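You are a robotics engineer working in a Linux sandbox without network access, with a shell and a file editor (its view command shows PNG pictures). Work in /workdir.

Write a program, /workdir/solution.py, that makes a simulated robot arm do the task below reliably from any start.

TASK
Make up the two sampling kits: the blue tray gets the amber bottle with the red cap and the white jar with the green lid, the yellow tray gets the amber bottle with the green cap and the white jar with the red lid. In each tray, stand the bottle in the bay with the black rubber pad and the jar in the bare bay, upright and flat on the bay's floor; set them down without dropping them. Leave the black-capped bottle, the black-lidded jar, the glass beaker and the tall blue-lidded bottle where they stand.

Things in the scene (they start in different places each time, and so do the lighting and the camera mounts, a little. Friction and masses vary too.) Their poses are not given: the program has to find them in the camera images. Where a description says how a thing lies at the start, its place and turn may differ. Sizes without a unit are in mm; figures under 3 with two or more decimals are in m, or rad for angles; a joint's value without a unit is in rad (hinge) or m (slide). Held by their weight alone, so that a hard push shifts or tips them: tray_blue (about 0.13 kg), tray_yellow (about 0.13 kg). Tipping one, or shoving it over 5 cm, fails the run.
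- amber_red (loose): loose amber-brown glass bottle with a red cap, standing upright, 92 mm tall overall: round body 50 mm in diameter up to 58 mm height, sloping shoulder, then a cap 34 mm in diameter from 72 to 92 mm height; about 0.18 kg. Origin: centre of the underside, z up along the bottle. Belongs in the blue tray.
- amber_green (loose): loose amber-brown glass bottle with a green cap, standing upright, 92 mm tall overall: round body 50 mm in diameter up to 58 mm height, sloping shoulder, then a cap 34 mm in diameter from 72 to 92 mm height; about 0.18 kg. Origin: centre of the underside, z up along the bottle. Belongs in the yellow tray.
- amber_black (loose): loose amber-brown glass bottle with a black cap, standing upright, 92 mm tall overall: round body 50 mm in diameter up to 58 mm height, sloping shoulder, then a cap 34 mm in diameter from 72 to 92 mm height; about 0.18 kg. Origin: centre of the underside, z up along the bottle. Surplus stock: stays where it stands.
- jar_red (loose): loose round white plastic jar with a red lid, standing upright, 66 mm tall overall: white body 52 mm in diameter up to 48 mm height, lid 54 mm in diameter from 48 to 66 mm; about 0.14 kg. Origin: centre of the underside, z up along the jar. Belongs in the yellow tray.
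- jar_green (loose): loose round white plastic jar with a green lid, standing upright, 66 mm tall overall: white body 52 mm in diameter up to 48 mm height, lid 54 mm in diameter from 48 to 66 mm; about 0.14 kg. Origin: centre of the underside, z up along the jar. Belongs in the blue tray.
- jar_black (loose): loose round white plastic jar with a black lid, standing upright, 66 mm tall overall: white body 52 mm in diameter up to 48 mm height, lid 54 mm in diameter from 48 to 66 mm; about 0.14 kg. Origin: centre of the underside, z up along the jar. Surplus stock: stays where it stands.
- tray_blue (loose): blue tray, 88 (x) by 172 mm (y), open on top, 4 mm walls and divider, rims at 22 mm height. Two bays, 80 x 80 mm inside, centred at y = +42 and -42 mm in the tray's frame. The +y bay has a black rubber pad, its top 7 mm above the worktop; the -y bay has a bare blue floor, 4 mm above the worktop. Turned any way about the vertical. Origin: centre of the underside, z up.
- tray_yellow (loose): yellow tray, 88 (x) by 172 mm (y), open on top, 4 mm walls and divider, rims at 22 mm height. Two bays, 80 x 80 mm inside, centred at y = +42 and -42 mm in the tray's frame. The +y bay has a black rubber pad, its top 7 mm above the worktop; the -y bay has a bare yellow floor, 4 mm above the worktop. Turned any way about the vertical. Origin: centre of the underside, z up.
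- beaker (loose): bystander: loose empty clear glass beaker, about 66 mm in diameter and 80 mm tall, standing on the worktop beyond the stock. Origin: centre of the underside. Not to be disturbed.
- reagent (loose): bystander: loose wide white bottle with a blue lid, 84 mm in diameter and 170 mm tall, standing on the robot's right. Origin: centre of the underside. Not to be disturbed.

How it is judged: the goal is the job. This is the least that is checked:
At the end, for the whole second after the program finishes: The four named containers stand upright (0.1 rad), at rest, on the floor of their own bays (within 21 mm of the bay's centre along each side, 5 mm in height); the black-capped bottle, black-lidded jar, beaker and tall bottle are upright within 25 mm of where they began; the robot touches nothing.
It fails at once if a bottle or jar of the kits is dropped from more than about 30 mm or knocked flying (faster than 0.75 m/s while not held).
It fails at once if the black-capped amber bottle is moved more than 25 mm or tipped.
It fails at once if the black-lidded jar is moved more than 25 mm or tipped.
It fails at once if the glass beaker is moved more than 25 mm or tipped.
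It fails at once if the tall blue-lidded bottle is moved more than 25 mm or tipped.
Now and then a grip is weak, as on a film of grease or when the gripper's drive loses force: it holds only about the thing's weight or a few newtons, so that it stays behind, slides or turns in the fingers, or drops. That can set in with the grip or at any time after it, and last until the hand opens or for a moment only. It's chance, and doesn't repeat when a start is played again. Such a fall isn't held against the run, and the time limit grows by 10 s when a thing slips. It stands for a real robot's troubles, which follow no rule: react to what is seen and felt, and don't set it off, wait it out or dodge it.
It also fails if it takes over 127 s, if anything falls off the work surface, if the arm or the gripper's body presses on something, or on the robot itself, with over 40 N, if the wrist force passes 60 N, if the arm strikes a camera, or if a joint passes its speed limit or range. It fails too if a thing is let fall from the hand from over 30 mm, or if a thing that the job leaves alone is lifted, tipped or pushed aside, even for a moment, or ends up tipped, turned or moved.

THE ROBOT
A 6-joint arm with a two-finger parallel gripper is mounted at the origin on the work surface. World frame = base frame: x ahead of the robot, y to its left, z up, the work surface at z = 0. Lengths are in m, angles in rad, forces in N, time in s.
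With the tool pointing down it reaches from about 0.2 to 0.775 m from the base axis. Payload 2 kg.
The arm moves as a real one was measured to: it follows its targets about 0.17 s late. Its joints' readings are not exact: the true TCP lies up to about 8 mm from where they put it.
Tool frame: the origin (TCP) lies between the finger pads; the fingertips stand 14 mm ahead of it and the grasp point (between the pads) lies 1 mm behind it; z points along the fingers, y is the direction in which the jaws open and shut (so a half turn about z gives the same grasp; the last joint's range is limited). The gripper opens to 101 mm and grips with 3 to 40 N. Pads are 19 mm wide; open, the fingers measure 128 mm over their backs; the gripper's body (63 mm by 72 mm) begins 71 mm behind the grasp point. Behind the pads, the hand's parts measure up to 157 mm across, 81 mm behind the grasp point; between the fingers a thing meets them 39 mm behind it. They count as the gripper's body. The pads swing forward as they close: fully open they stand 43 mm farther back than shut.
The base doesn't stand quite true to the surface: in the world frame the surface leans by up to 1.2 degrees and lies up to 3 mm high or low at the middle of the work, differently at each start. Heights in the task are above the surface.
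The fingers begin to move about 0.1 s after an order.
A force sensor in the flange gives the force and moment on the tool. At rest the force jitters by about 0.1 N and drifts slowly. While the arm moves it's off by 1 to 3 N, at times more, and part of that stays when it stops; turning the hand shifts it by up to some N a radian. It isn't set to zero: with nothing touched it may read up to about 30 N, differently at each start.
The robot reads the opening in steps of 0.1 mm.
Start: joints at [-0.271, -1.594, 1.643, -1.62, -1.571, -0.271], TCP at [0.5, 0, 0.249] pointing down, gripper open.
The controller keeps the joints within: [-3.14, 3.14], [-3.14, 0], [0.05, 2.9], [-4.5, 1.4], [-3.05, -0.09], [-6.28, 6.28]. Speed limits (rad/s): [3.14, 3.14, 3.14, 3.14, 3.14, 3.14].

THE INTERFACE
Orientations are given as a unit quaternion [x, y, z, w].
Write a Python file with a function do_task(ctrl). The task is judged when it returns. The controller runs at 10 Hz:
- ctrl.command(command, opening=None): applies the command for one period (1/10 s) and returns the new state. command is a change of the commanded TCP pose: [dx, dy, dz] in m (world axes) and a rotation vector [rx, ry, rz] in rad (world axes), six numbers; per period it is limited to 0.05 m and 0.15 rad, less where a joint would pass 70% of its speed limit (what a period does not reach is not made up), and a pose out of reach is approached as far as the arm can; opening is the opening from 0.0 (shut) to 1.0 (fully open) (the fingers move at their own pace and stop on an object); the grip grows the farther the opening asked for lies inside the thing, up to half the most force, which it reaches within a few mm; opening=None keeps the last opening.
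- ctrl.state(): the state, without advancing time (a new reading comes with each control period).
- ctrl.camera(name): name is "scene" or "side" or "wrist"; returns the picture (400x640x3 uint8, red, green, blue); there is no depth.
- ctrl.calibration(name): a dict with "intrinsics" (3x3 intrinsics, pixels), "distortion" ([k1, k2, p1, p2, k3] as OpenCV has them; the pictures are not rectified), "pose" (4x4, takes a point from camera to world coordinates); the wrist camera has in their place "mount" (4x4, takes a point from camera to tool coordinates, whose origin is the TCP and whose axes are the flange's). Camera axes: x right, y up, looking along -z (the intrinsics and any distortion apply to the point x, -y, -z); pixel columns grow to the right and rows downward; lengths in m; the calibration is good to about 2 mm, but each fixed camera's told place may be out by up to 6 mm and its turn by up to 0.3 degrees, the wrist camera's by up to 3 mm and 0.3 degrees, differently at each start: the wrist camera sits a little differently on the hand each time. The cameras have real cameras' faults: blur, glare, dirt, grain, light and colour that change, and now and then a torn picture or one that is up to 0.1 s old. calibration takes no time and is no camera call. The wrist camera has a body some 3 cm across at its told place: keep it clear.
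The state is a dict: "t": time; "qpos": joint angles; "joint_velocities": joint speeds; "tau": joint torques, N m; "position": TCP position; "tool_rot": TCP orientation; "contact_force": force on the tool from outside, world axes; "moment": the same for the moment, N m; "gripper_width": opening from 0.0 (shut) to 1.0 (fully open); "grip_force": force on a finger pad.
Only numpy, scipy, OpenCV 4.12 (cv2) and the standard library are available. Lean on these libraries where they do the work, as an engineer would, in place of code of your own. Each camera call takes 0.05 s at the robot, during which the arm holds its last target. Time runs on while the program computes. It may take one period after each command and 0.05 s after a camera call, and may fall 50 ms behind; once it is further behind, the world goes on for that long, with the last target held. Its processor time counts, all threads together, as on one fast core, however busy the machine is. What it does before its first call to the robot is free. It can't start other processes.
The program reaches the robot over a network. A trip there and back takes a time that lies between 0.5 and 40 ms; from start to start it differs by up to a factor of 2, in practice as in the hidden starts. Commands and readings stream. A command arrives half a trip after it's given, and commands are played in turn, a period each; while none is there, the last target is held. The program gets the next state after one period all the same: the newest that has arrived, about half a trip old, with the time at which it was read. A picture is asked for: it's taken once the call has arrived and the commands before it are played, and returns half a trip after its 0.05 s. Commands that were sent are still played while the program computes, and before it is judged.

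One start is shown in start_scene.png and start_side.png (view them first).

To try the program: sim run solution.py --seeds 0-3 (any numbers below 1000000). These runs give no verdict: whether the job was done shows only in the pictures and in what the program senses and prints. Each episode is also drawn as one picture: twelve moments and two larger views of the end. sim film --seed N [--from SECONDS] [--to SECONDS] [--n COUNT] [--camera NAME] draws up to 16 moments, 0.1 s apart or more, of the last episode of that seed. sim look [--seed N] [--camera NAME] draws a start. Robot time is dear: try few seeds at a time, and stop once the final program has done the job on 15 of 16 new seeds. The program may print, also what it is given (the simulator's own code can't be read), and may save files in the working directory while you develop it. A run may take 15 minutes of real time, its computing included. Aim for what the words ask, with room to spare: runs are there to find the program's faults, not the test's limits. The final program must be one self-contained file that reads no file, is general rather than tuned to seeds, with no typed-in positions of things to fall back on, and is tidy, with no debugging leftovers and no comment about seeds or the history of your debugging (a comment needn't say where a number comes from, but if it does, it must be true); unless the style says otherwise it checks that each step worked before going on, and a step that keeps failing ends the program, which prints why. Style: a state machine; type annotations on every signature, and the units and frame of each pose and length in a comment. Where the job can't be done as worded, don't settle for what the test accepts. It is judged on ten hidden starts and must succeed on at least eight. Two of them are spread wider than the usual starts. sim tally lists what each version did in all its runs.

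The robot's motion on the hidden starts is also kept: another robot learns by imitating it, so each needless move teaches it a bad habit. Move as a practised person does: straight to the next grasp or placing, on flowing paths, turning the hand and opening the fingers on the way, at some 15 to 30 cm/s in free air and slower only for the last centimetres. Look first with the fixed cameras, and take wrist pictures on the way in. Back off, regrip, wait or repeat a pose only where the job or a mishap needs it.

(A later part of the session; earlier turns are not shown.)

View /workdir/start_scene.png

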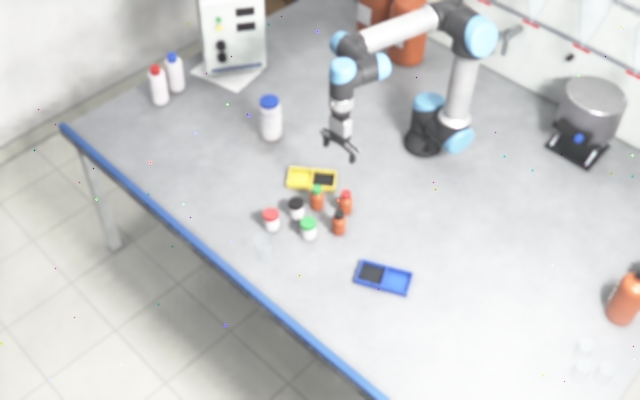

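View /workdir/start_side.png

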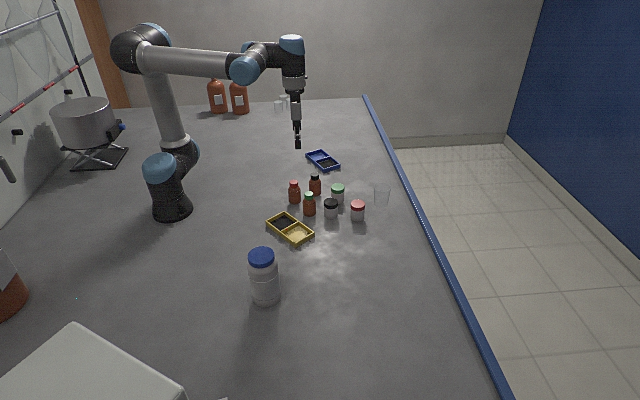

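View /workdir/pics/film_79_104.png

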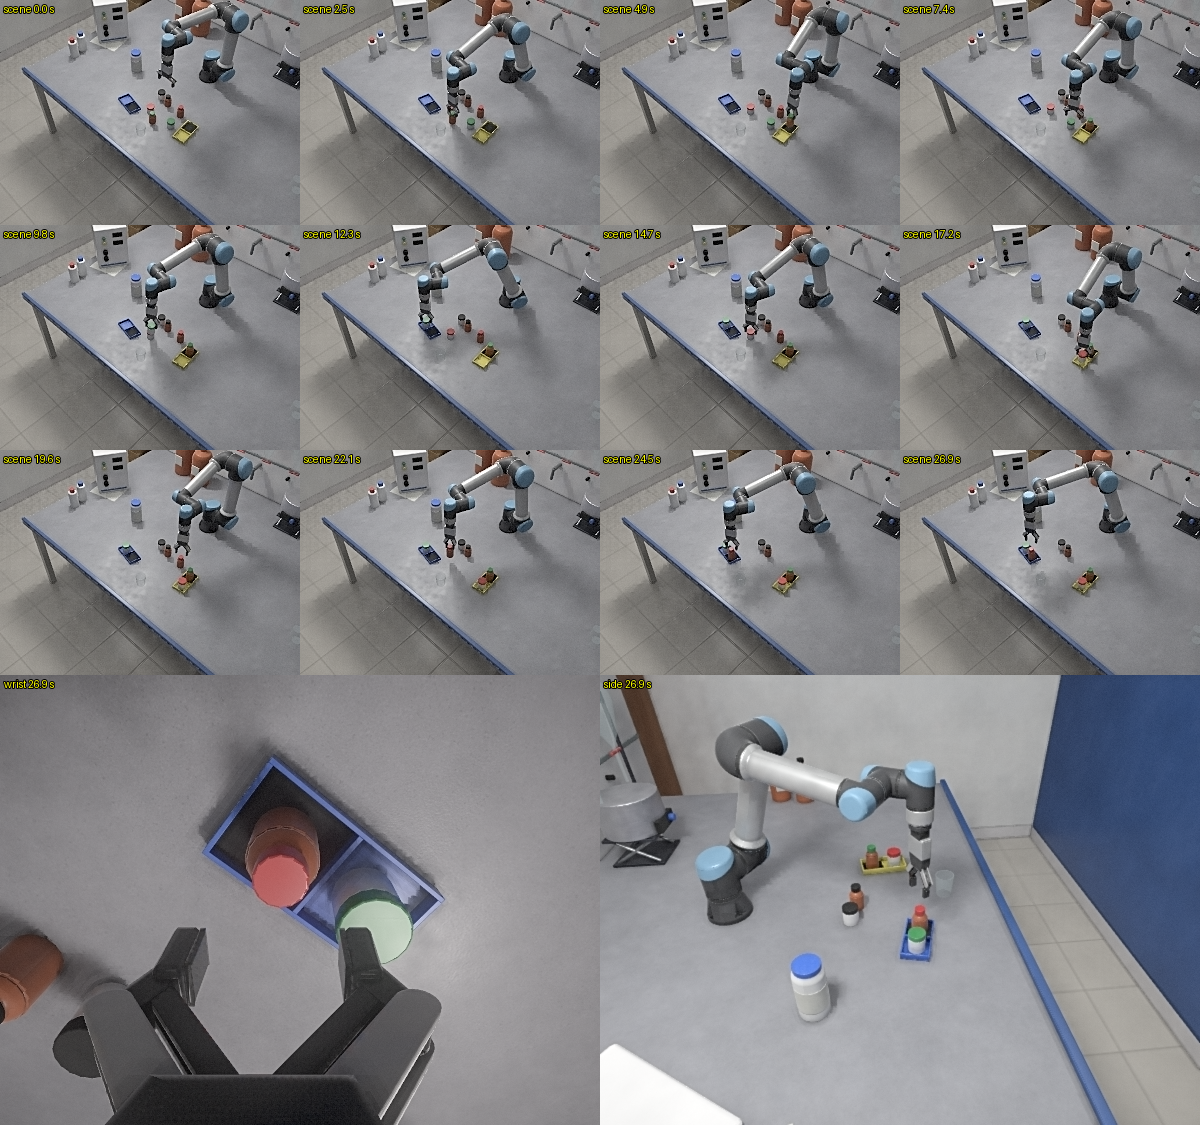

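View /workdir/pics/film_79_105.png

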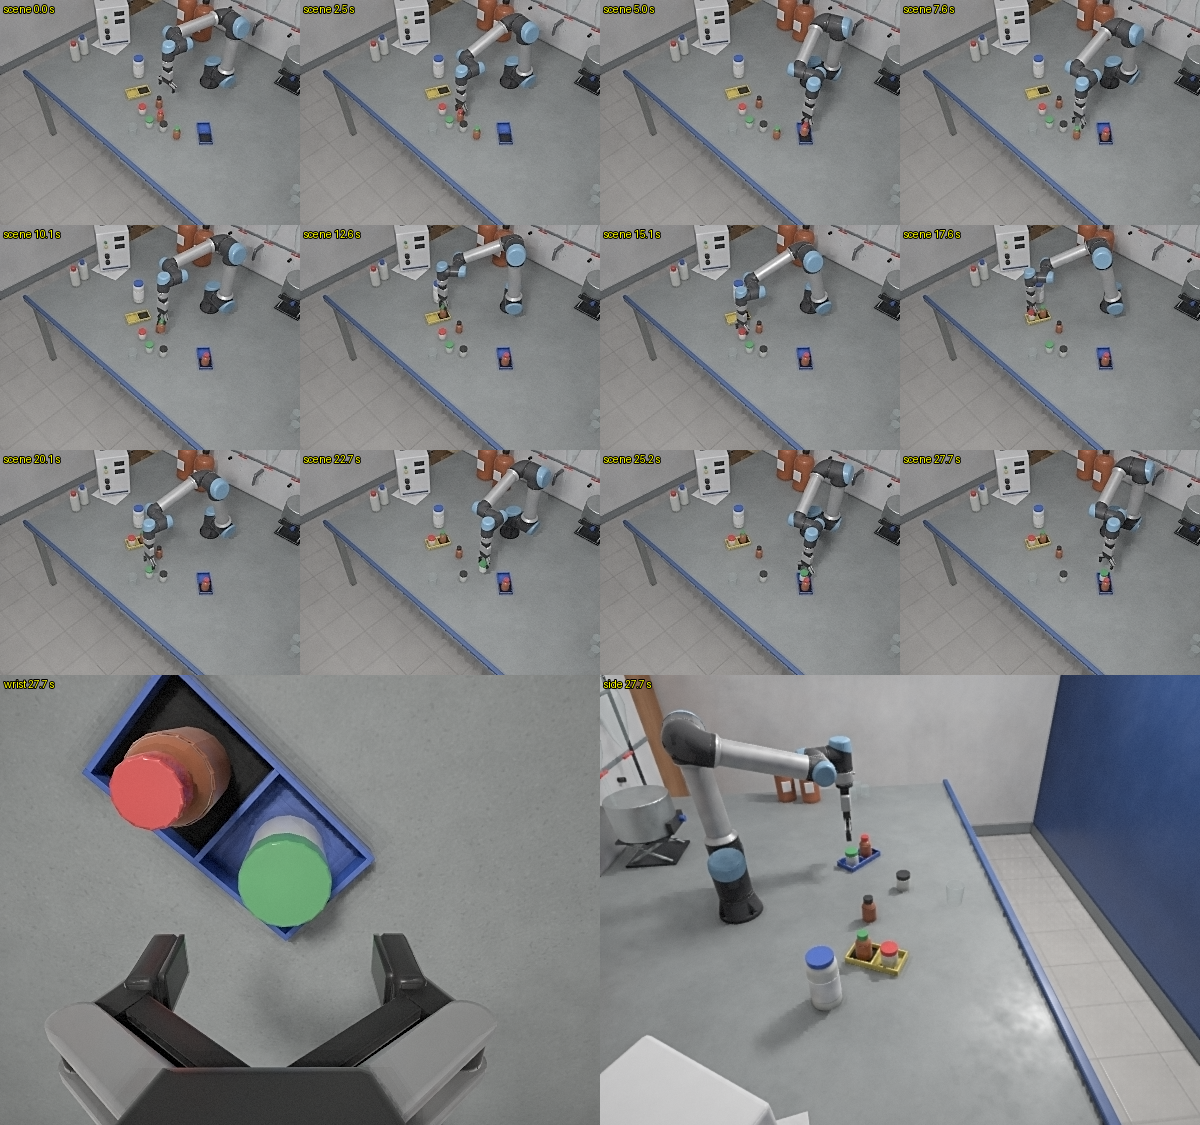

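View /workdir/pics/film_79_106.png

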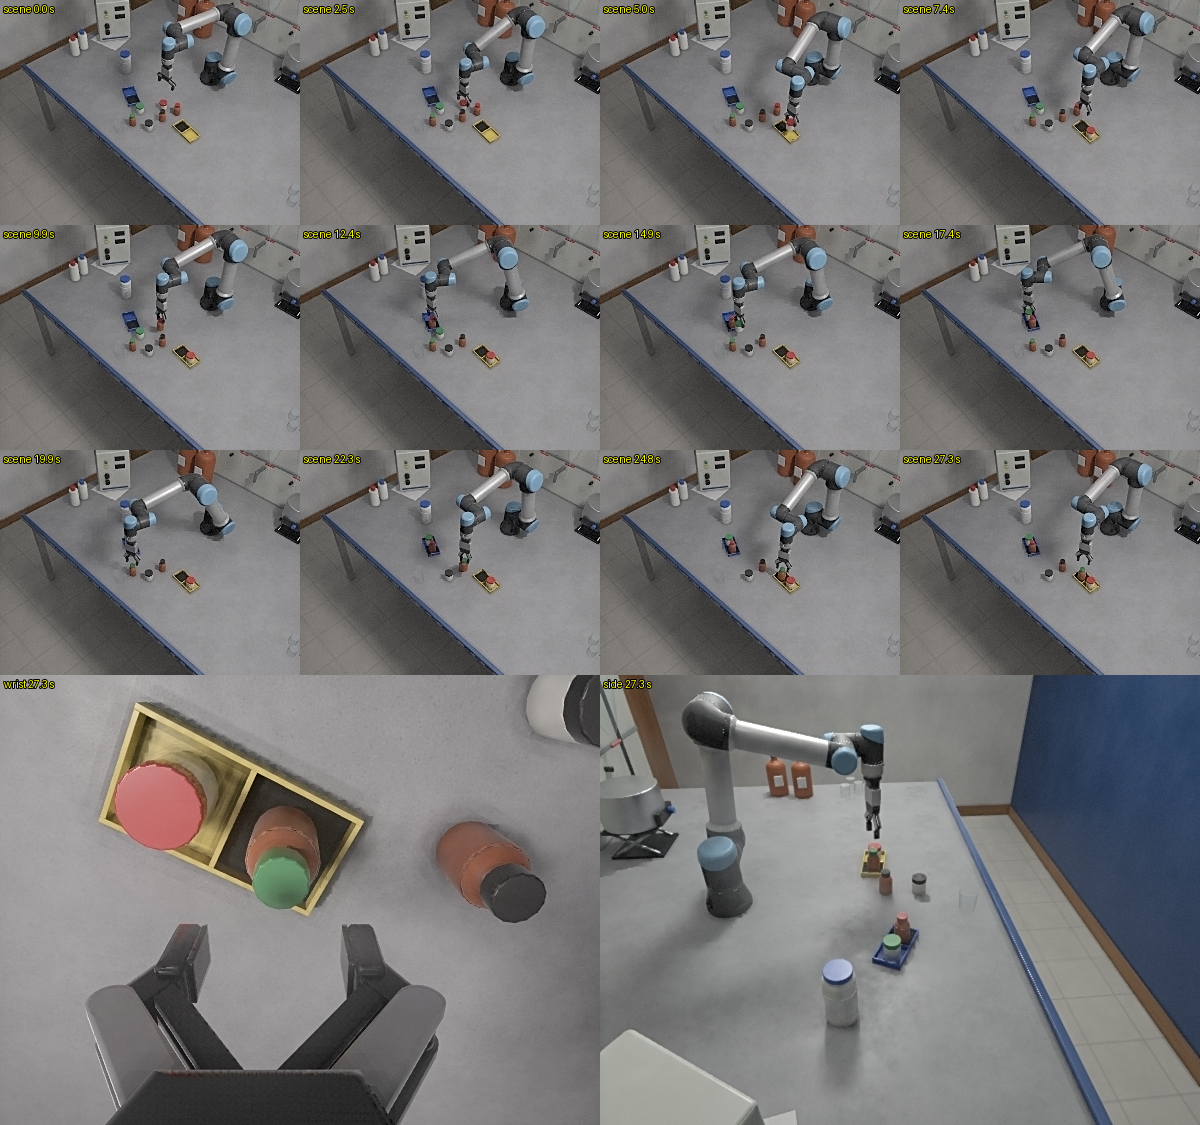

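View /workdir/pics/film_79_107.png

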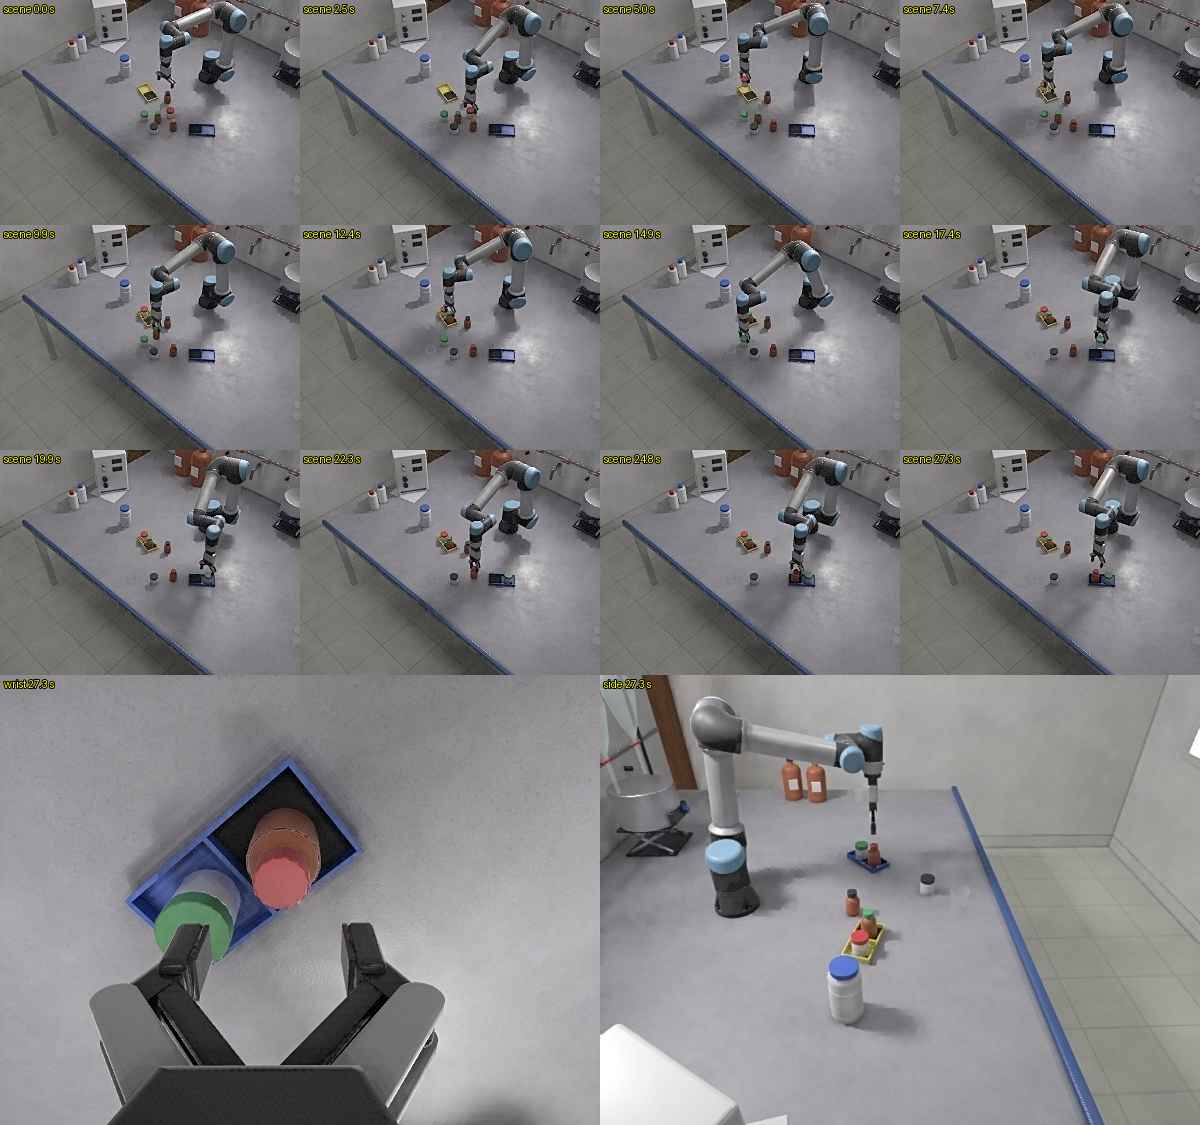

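```bash
cd /workdir && sim run solution.py --seeds 108-111
```

```text
seed 108: ran (28.33 s, 0.38 s of it while the program computed)
  peaks (forces smoothed over 0.04 s; joint_speed as a share of its limit): {'wrist_N': 15.44, 'joint_speed': 0.18}
  printed:
      6.7 s  amber_green stands in the yellow tray
     12.7 s  amber_red stands in the blue tray
     18.3 s  jar_green stands in the blue tray
     25.6 s  jar_red stands in the yellow tray
     27.0 s  both kits are made up
seed 109: ran (43.12 s, 1.19 s of it while the program computed)
  peaks (forces smoothed over 0.04 s; joint_speed as a share of its limit): {'wrist_N': 15.97, 'joint_speed': 0.37}
  printed:
      3.0 s  jar_red: the grip has gone weak
      9.1 s  jar_red: it does not stand as it was set down
     11.5 s  jar_red is found tipped over
     17.9 s  jar_red stands in the yellow tray
     24.9 s  jar_green stands in the blue tray
     26.5 s  amber_red: its cap is not where it was expected
     28.0 s  amber_red is found standing
     33.6 s  amber_red stands in the blue tray
     40.4 s  amber_green stands in the yellow tray
     41.8 s  both kits are made up
seed 110: ran (29.22 s, 0.37 s of it while the program computed)
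  peaks (forces smoothed over 0.04 s; joint_speed as a share of its limit): {'wrist_N': 17.12, 'joint_speed': 0.21}
  printed:
      5.7 s  amber_green stands in the yellow tray
     12.7 s  jar_green stands in the blue tray
     19.4 s  jar_red stands in the yellow tray
     26.5 s  amber_red stands in the blue tray
     27.9 s  both kits are made up
seed 111: ran (25.62 s, 0.35 s of it while the program computed)
  peaks (forces smoothed over 0.04 s; joint_speed as a share of its limit): {'wrist_N': 17.84, 'joint_speed': 0.21}
  printed:
      6.4 s  amber_green stands in the yellow tray
     12.2 s  amber_red stands in the blue tray
     16.9 s  jar_green stands in the blue tray
     22.9 s  jar_red stands in the yellow tray
     24.3 s  both kits are made up
seed 108 drawn, picture: /workdir/pics/film_83_108.png
seed 109 drawn, picture: /workdir/pics/film_83_109.png
seed 110 drawn, picture: /workdir/pics/film_83_110.png
seed 111 drawn, picture: /workdir/pics/film_83_111.png
4 run
```

View /workdir/pics/film_83_109.png

View /workdir/pics/film_83_108.png

View /workdir/pics/film_83_110.png

View /workdir/pics/film_83_111.png

```bash
cd /workdir && sim film --seed 109 --from 2.4 --to 9.9 --n 16 --camera wrist; sim film --seed 109 --from 24 --to 30 --n 16 --camera wrist
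```

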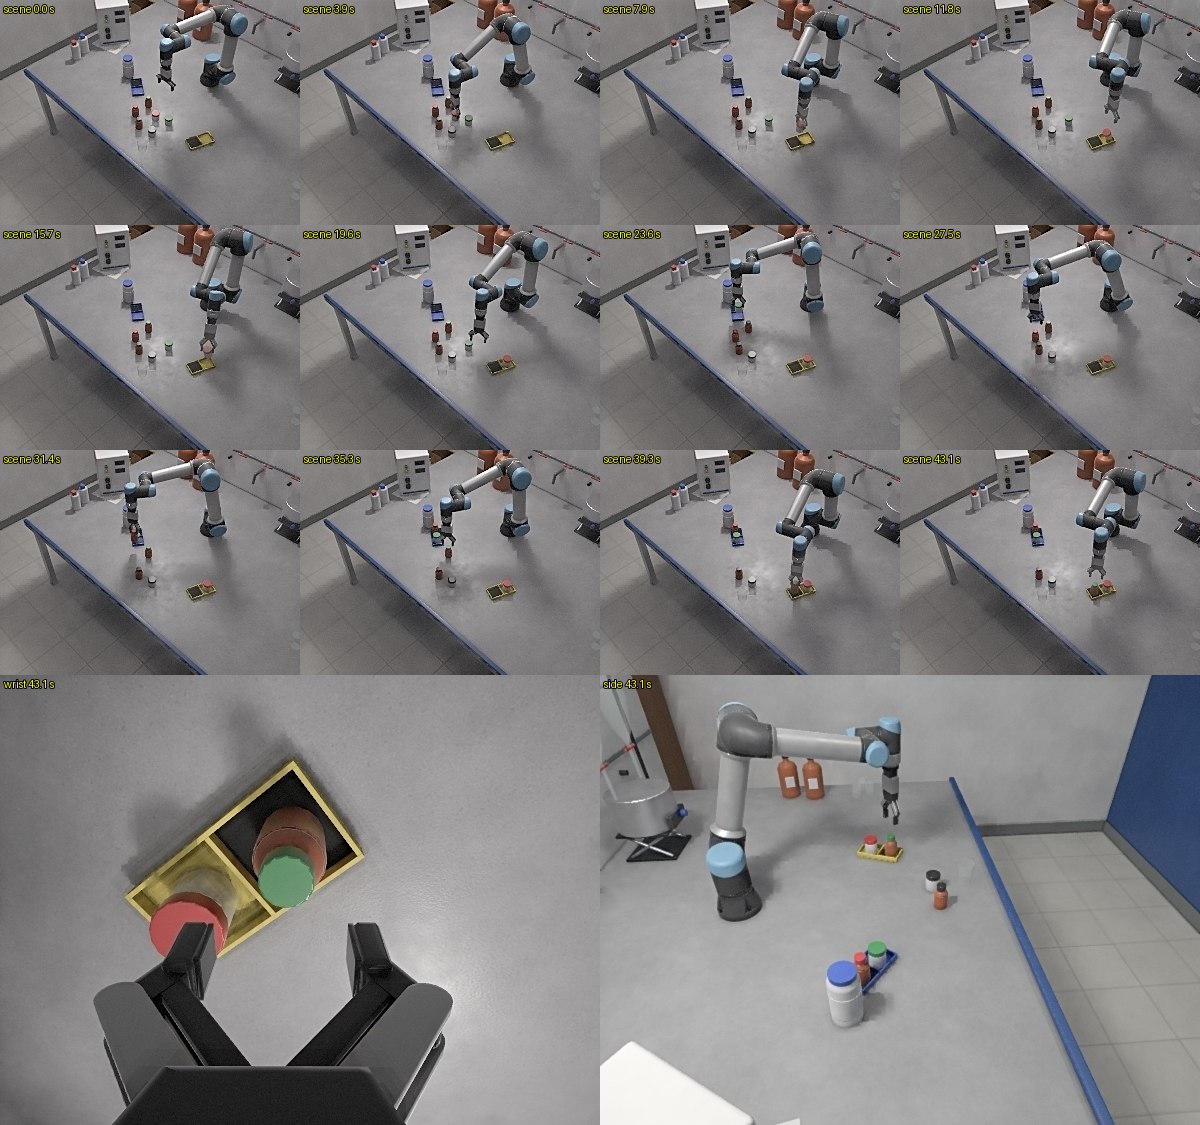

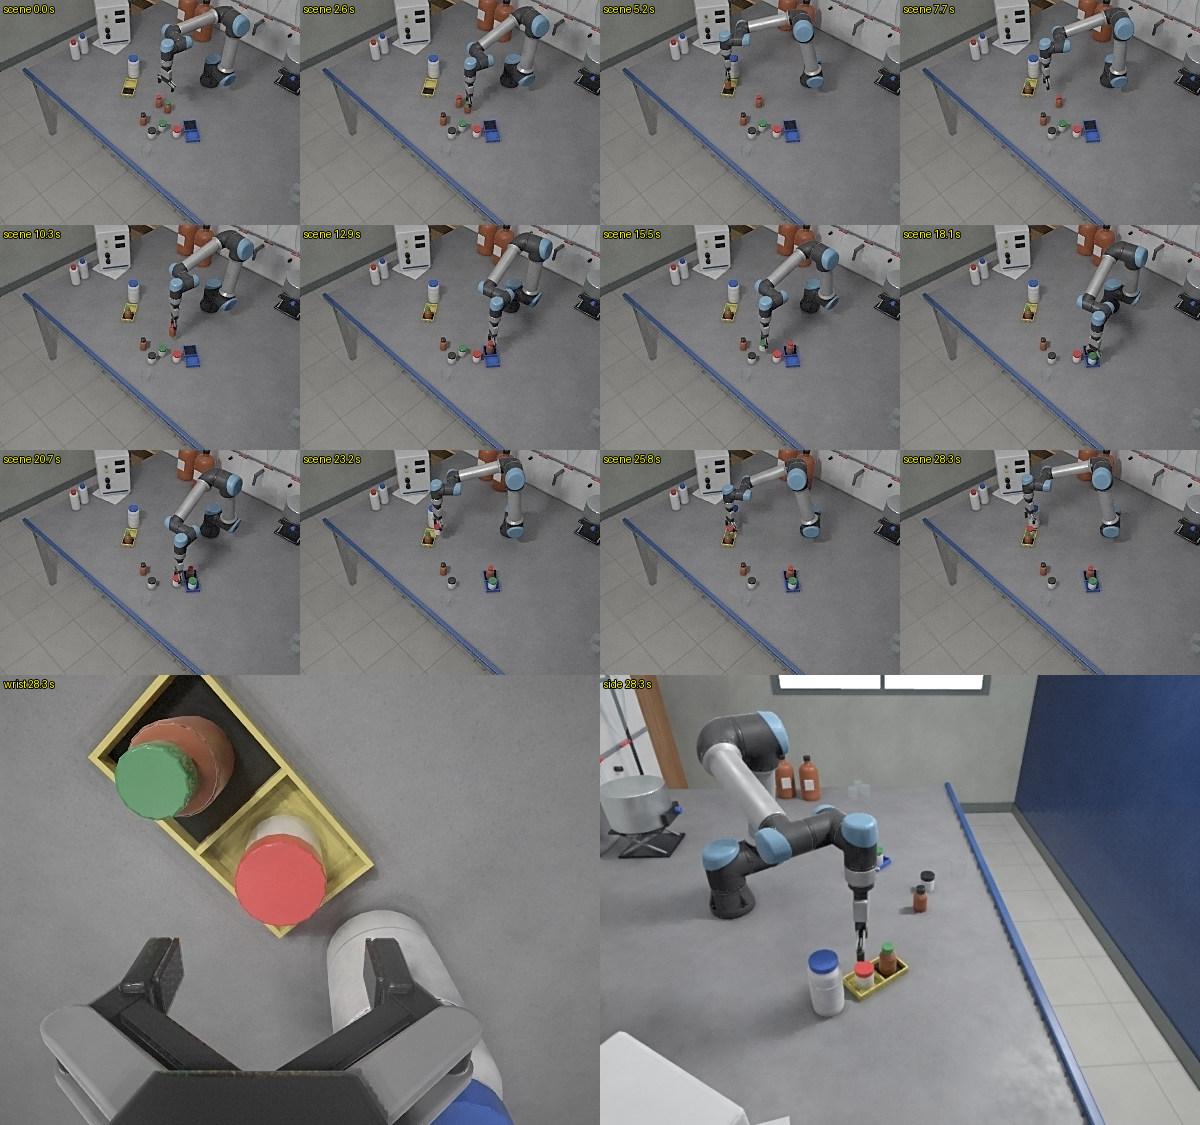

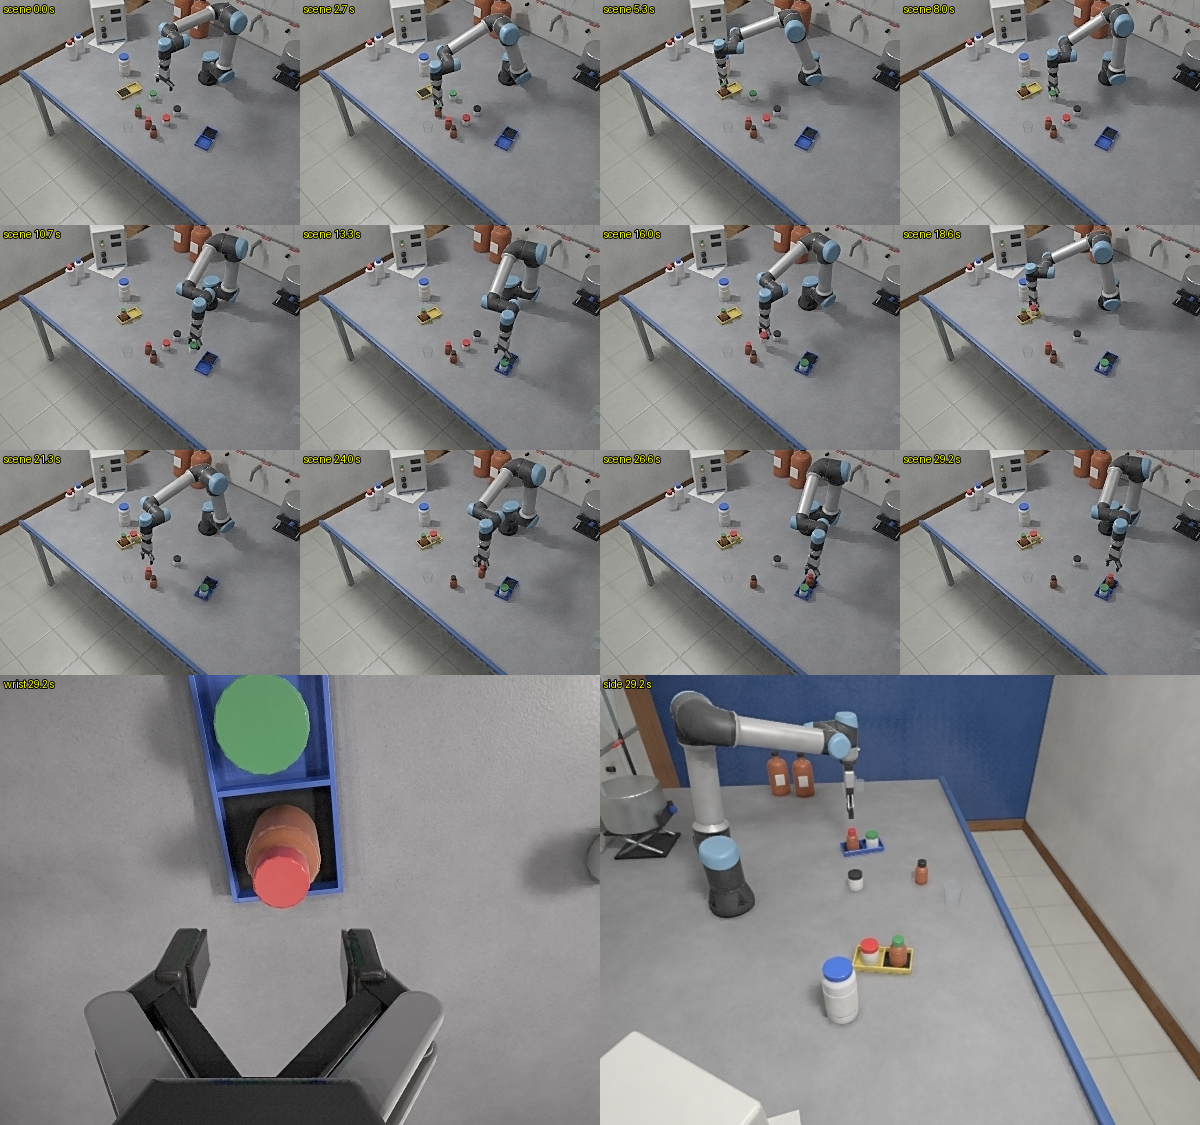

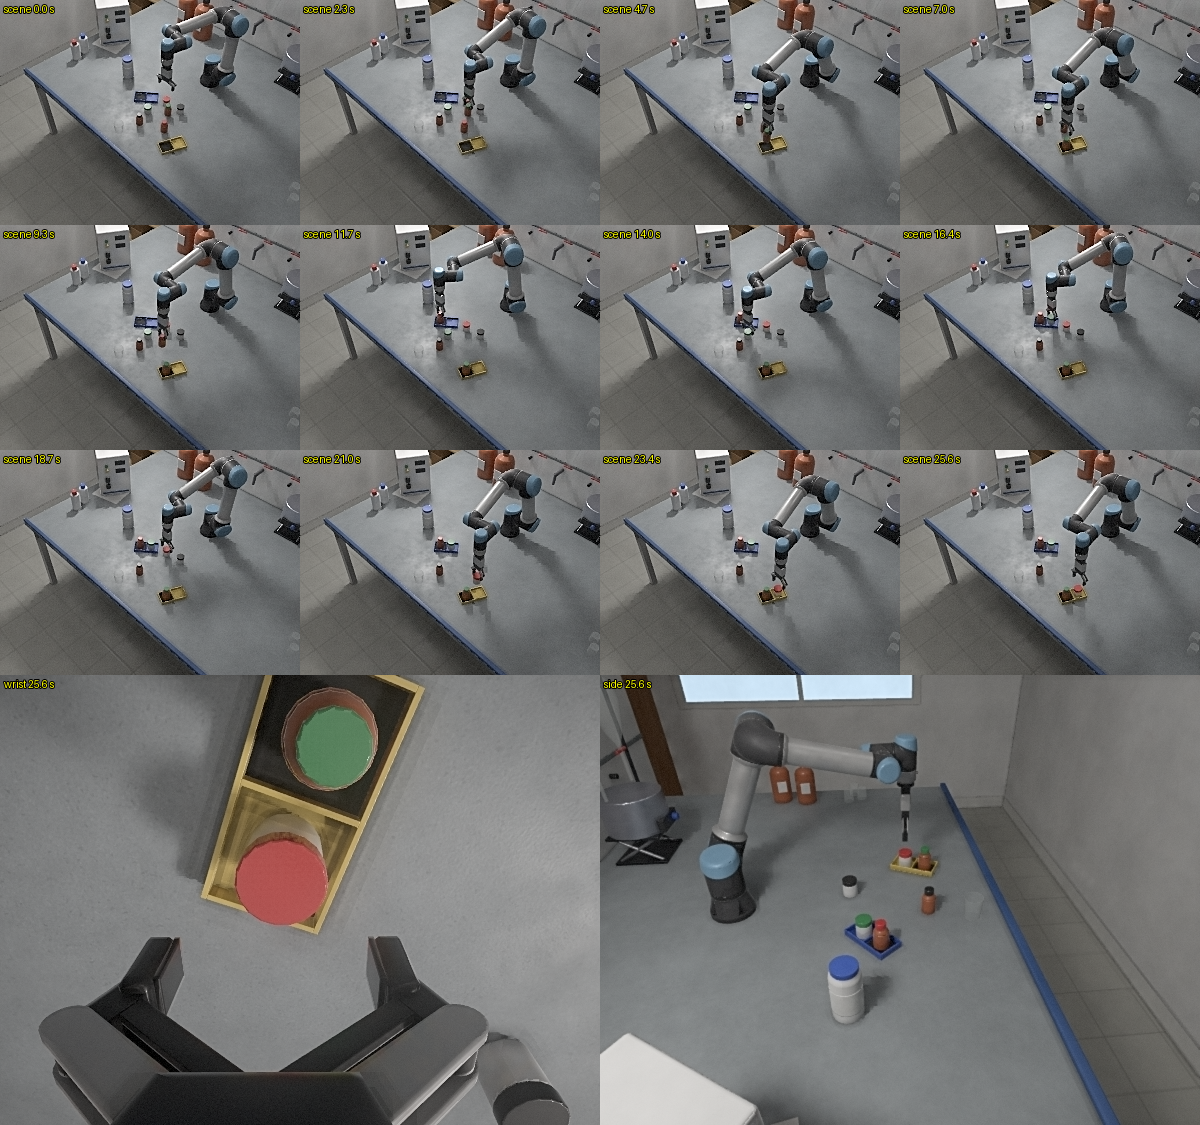

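```text
picture: /workdir/pics/part_1_109.png
picture: /workdir/pics/part_2_109.png
```

View /workdir/pics/part_1_109.png

View /workdir/pics/part_2_109.png

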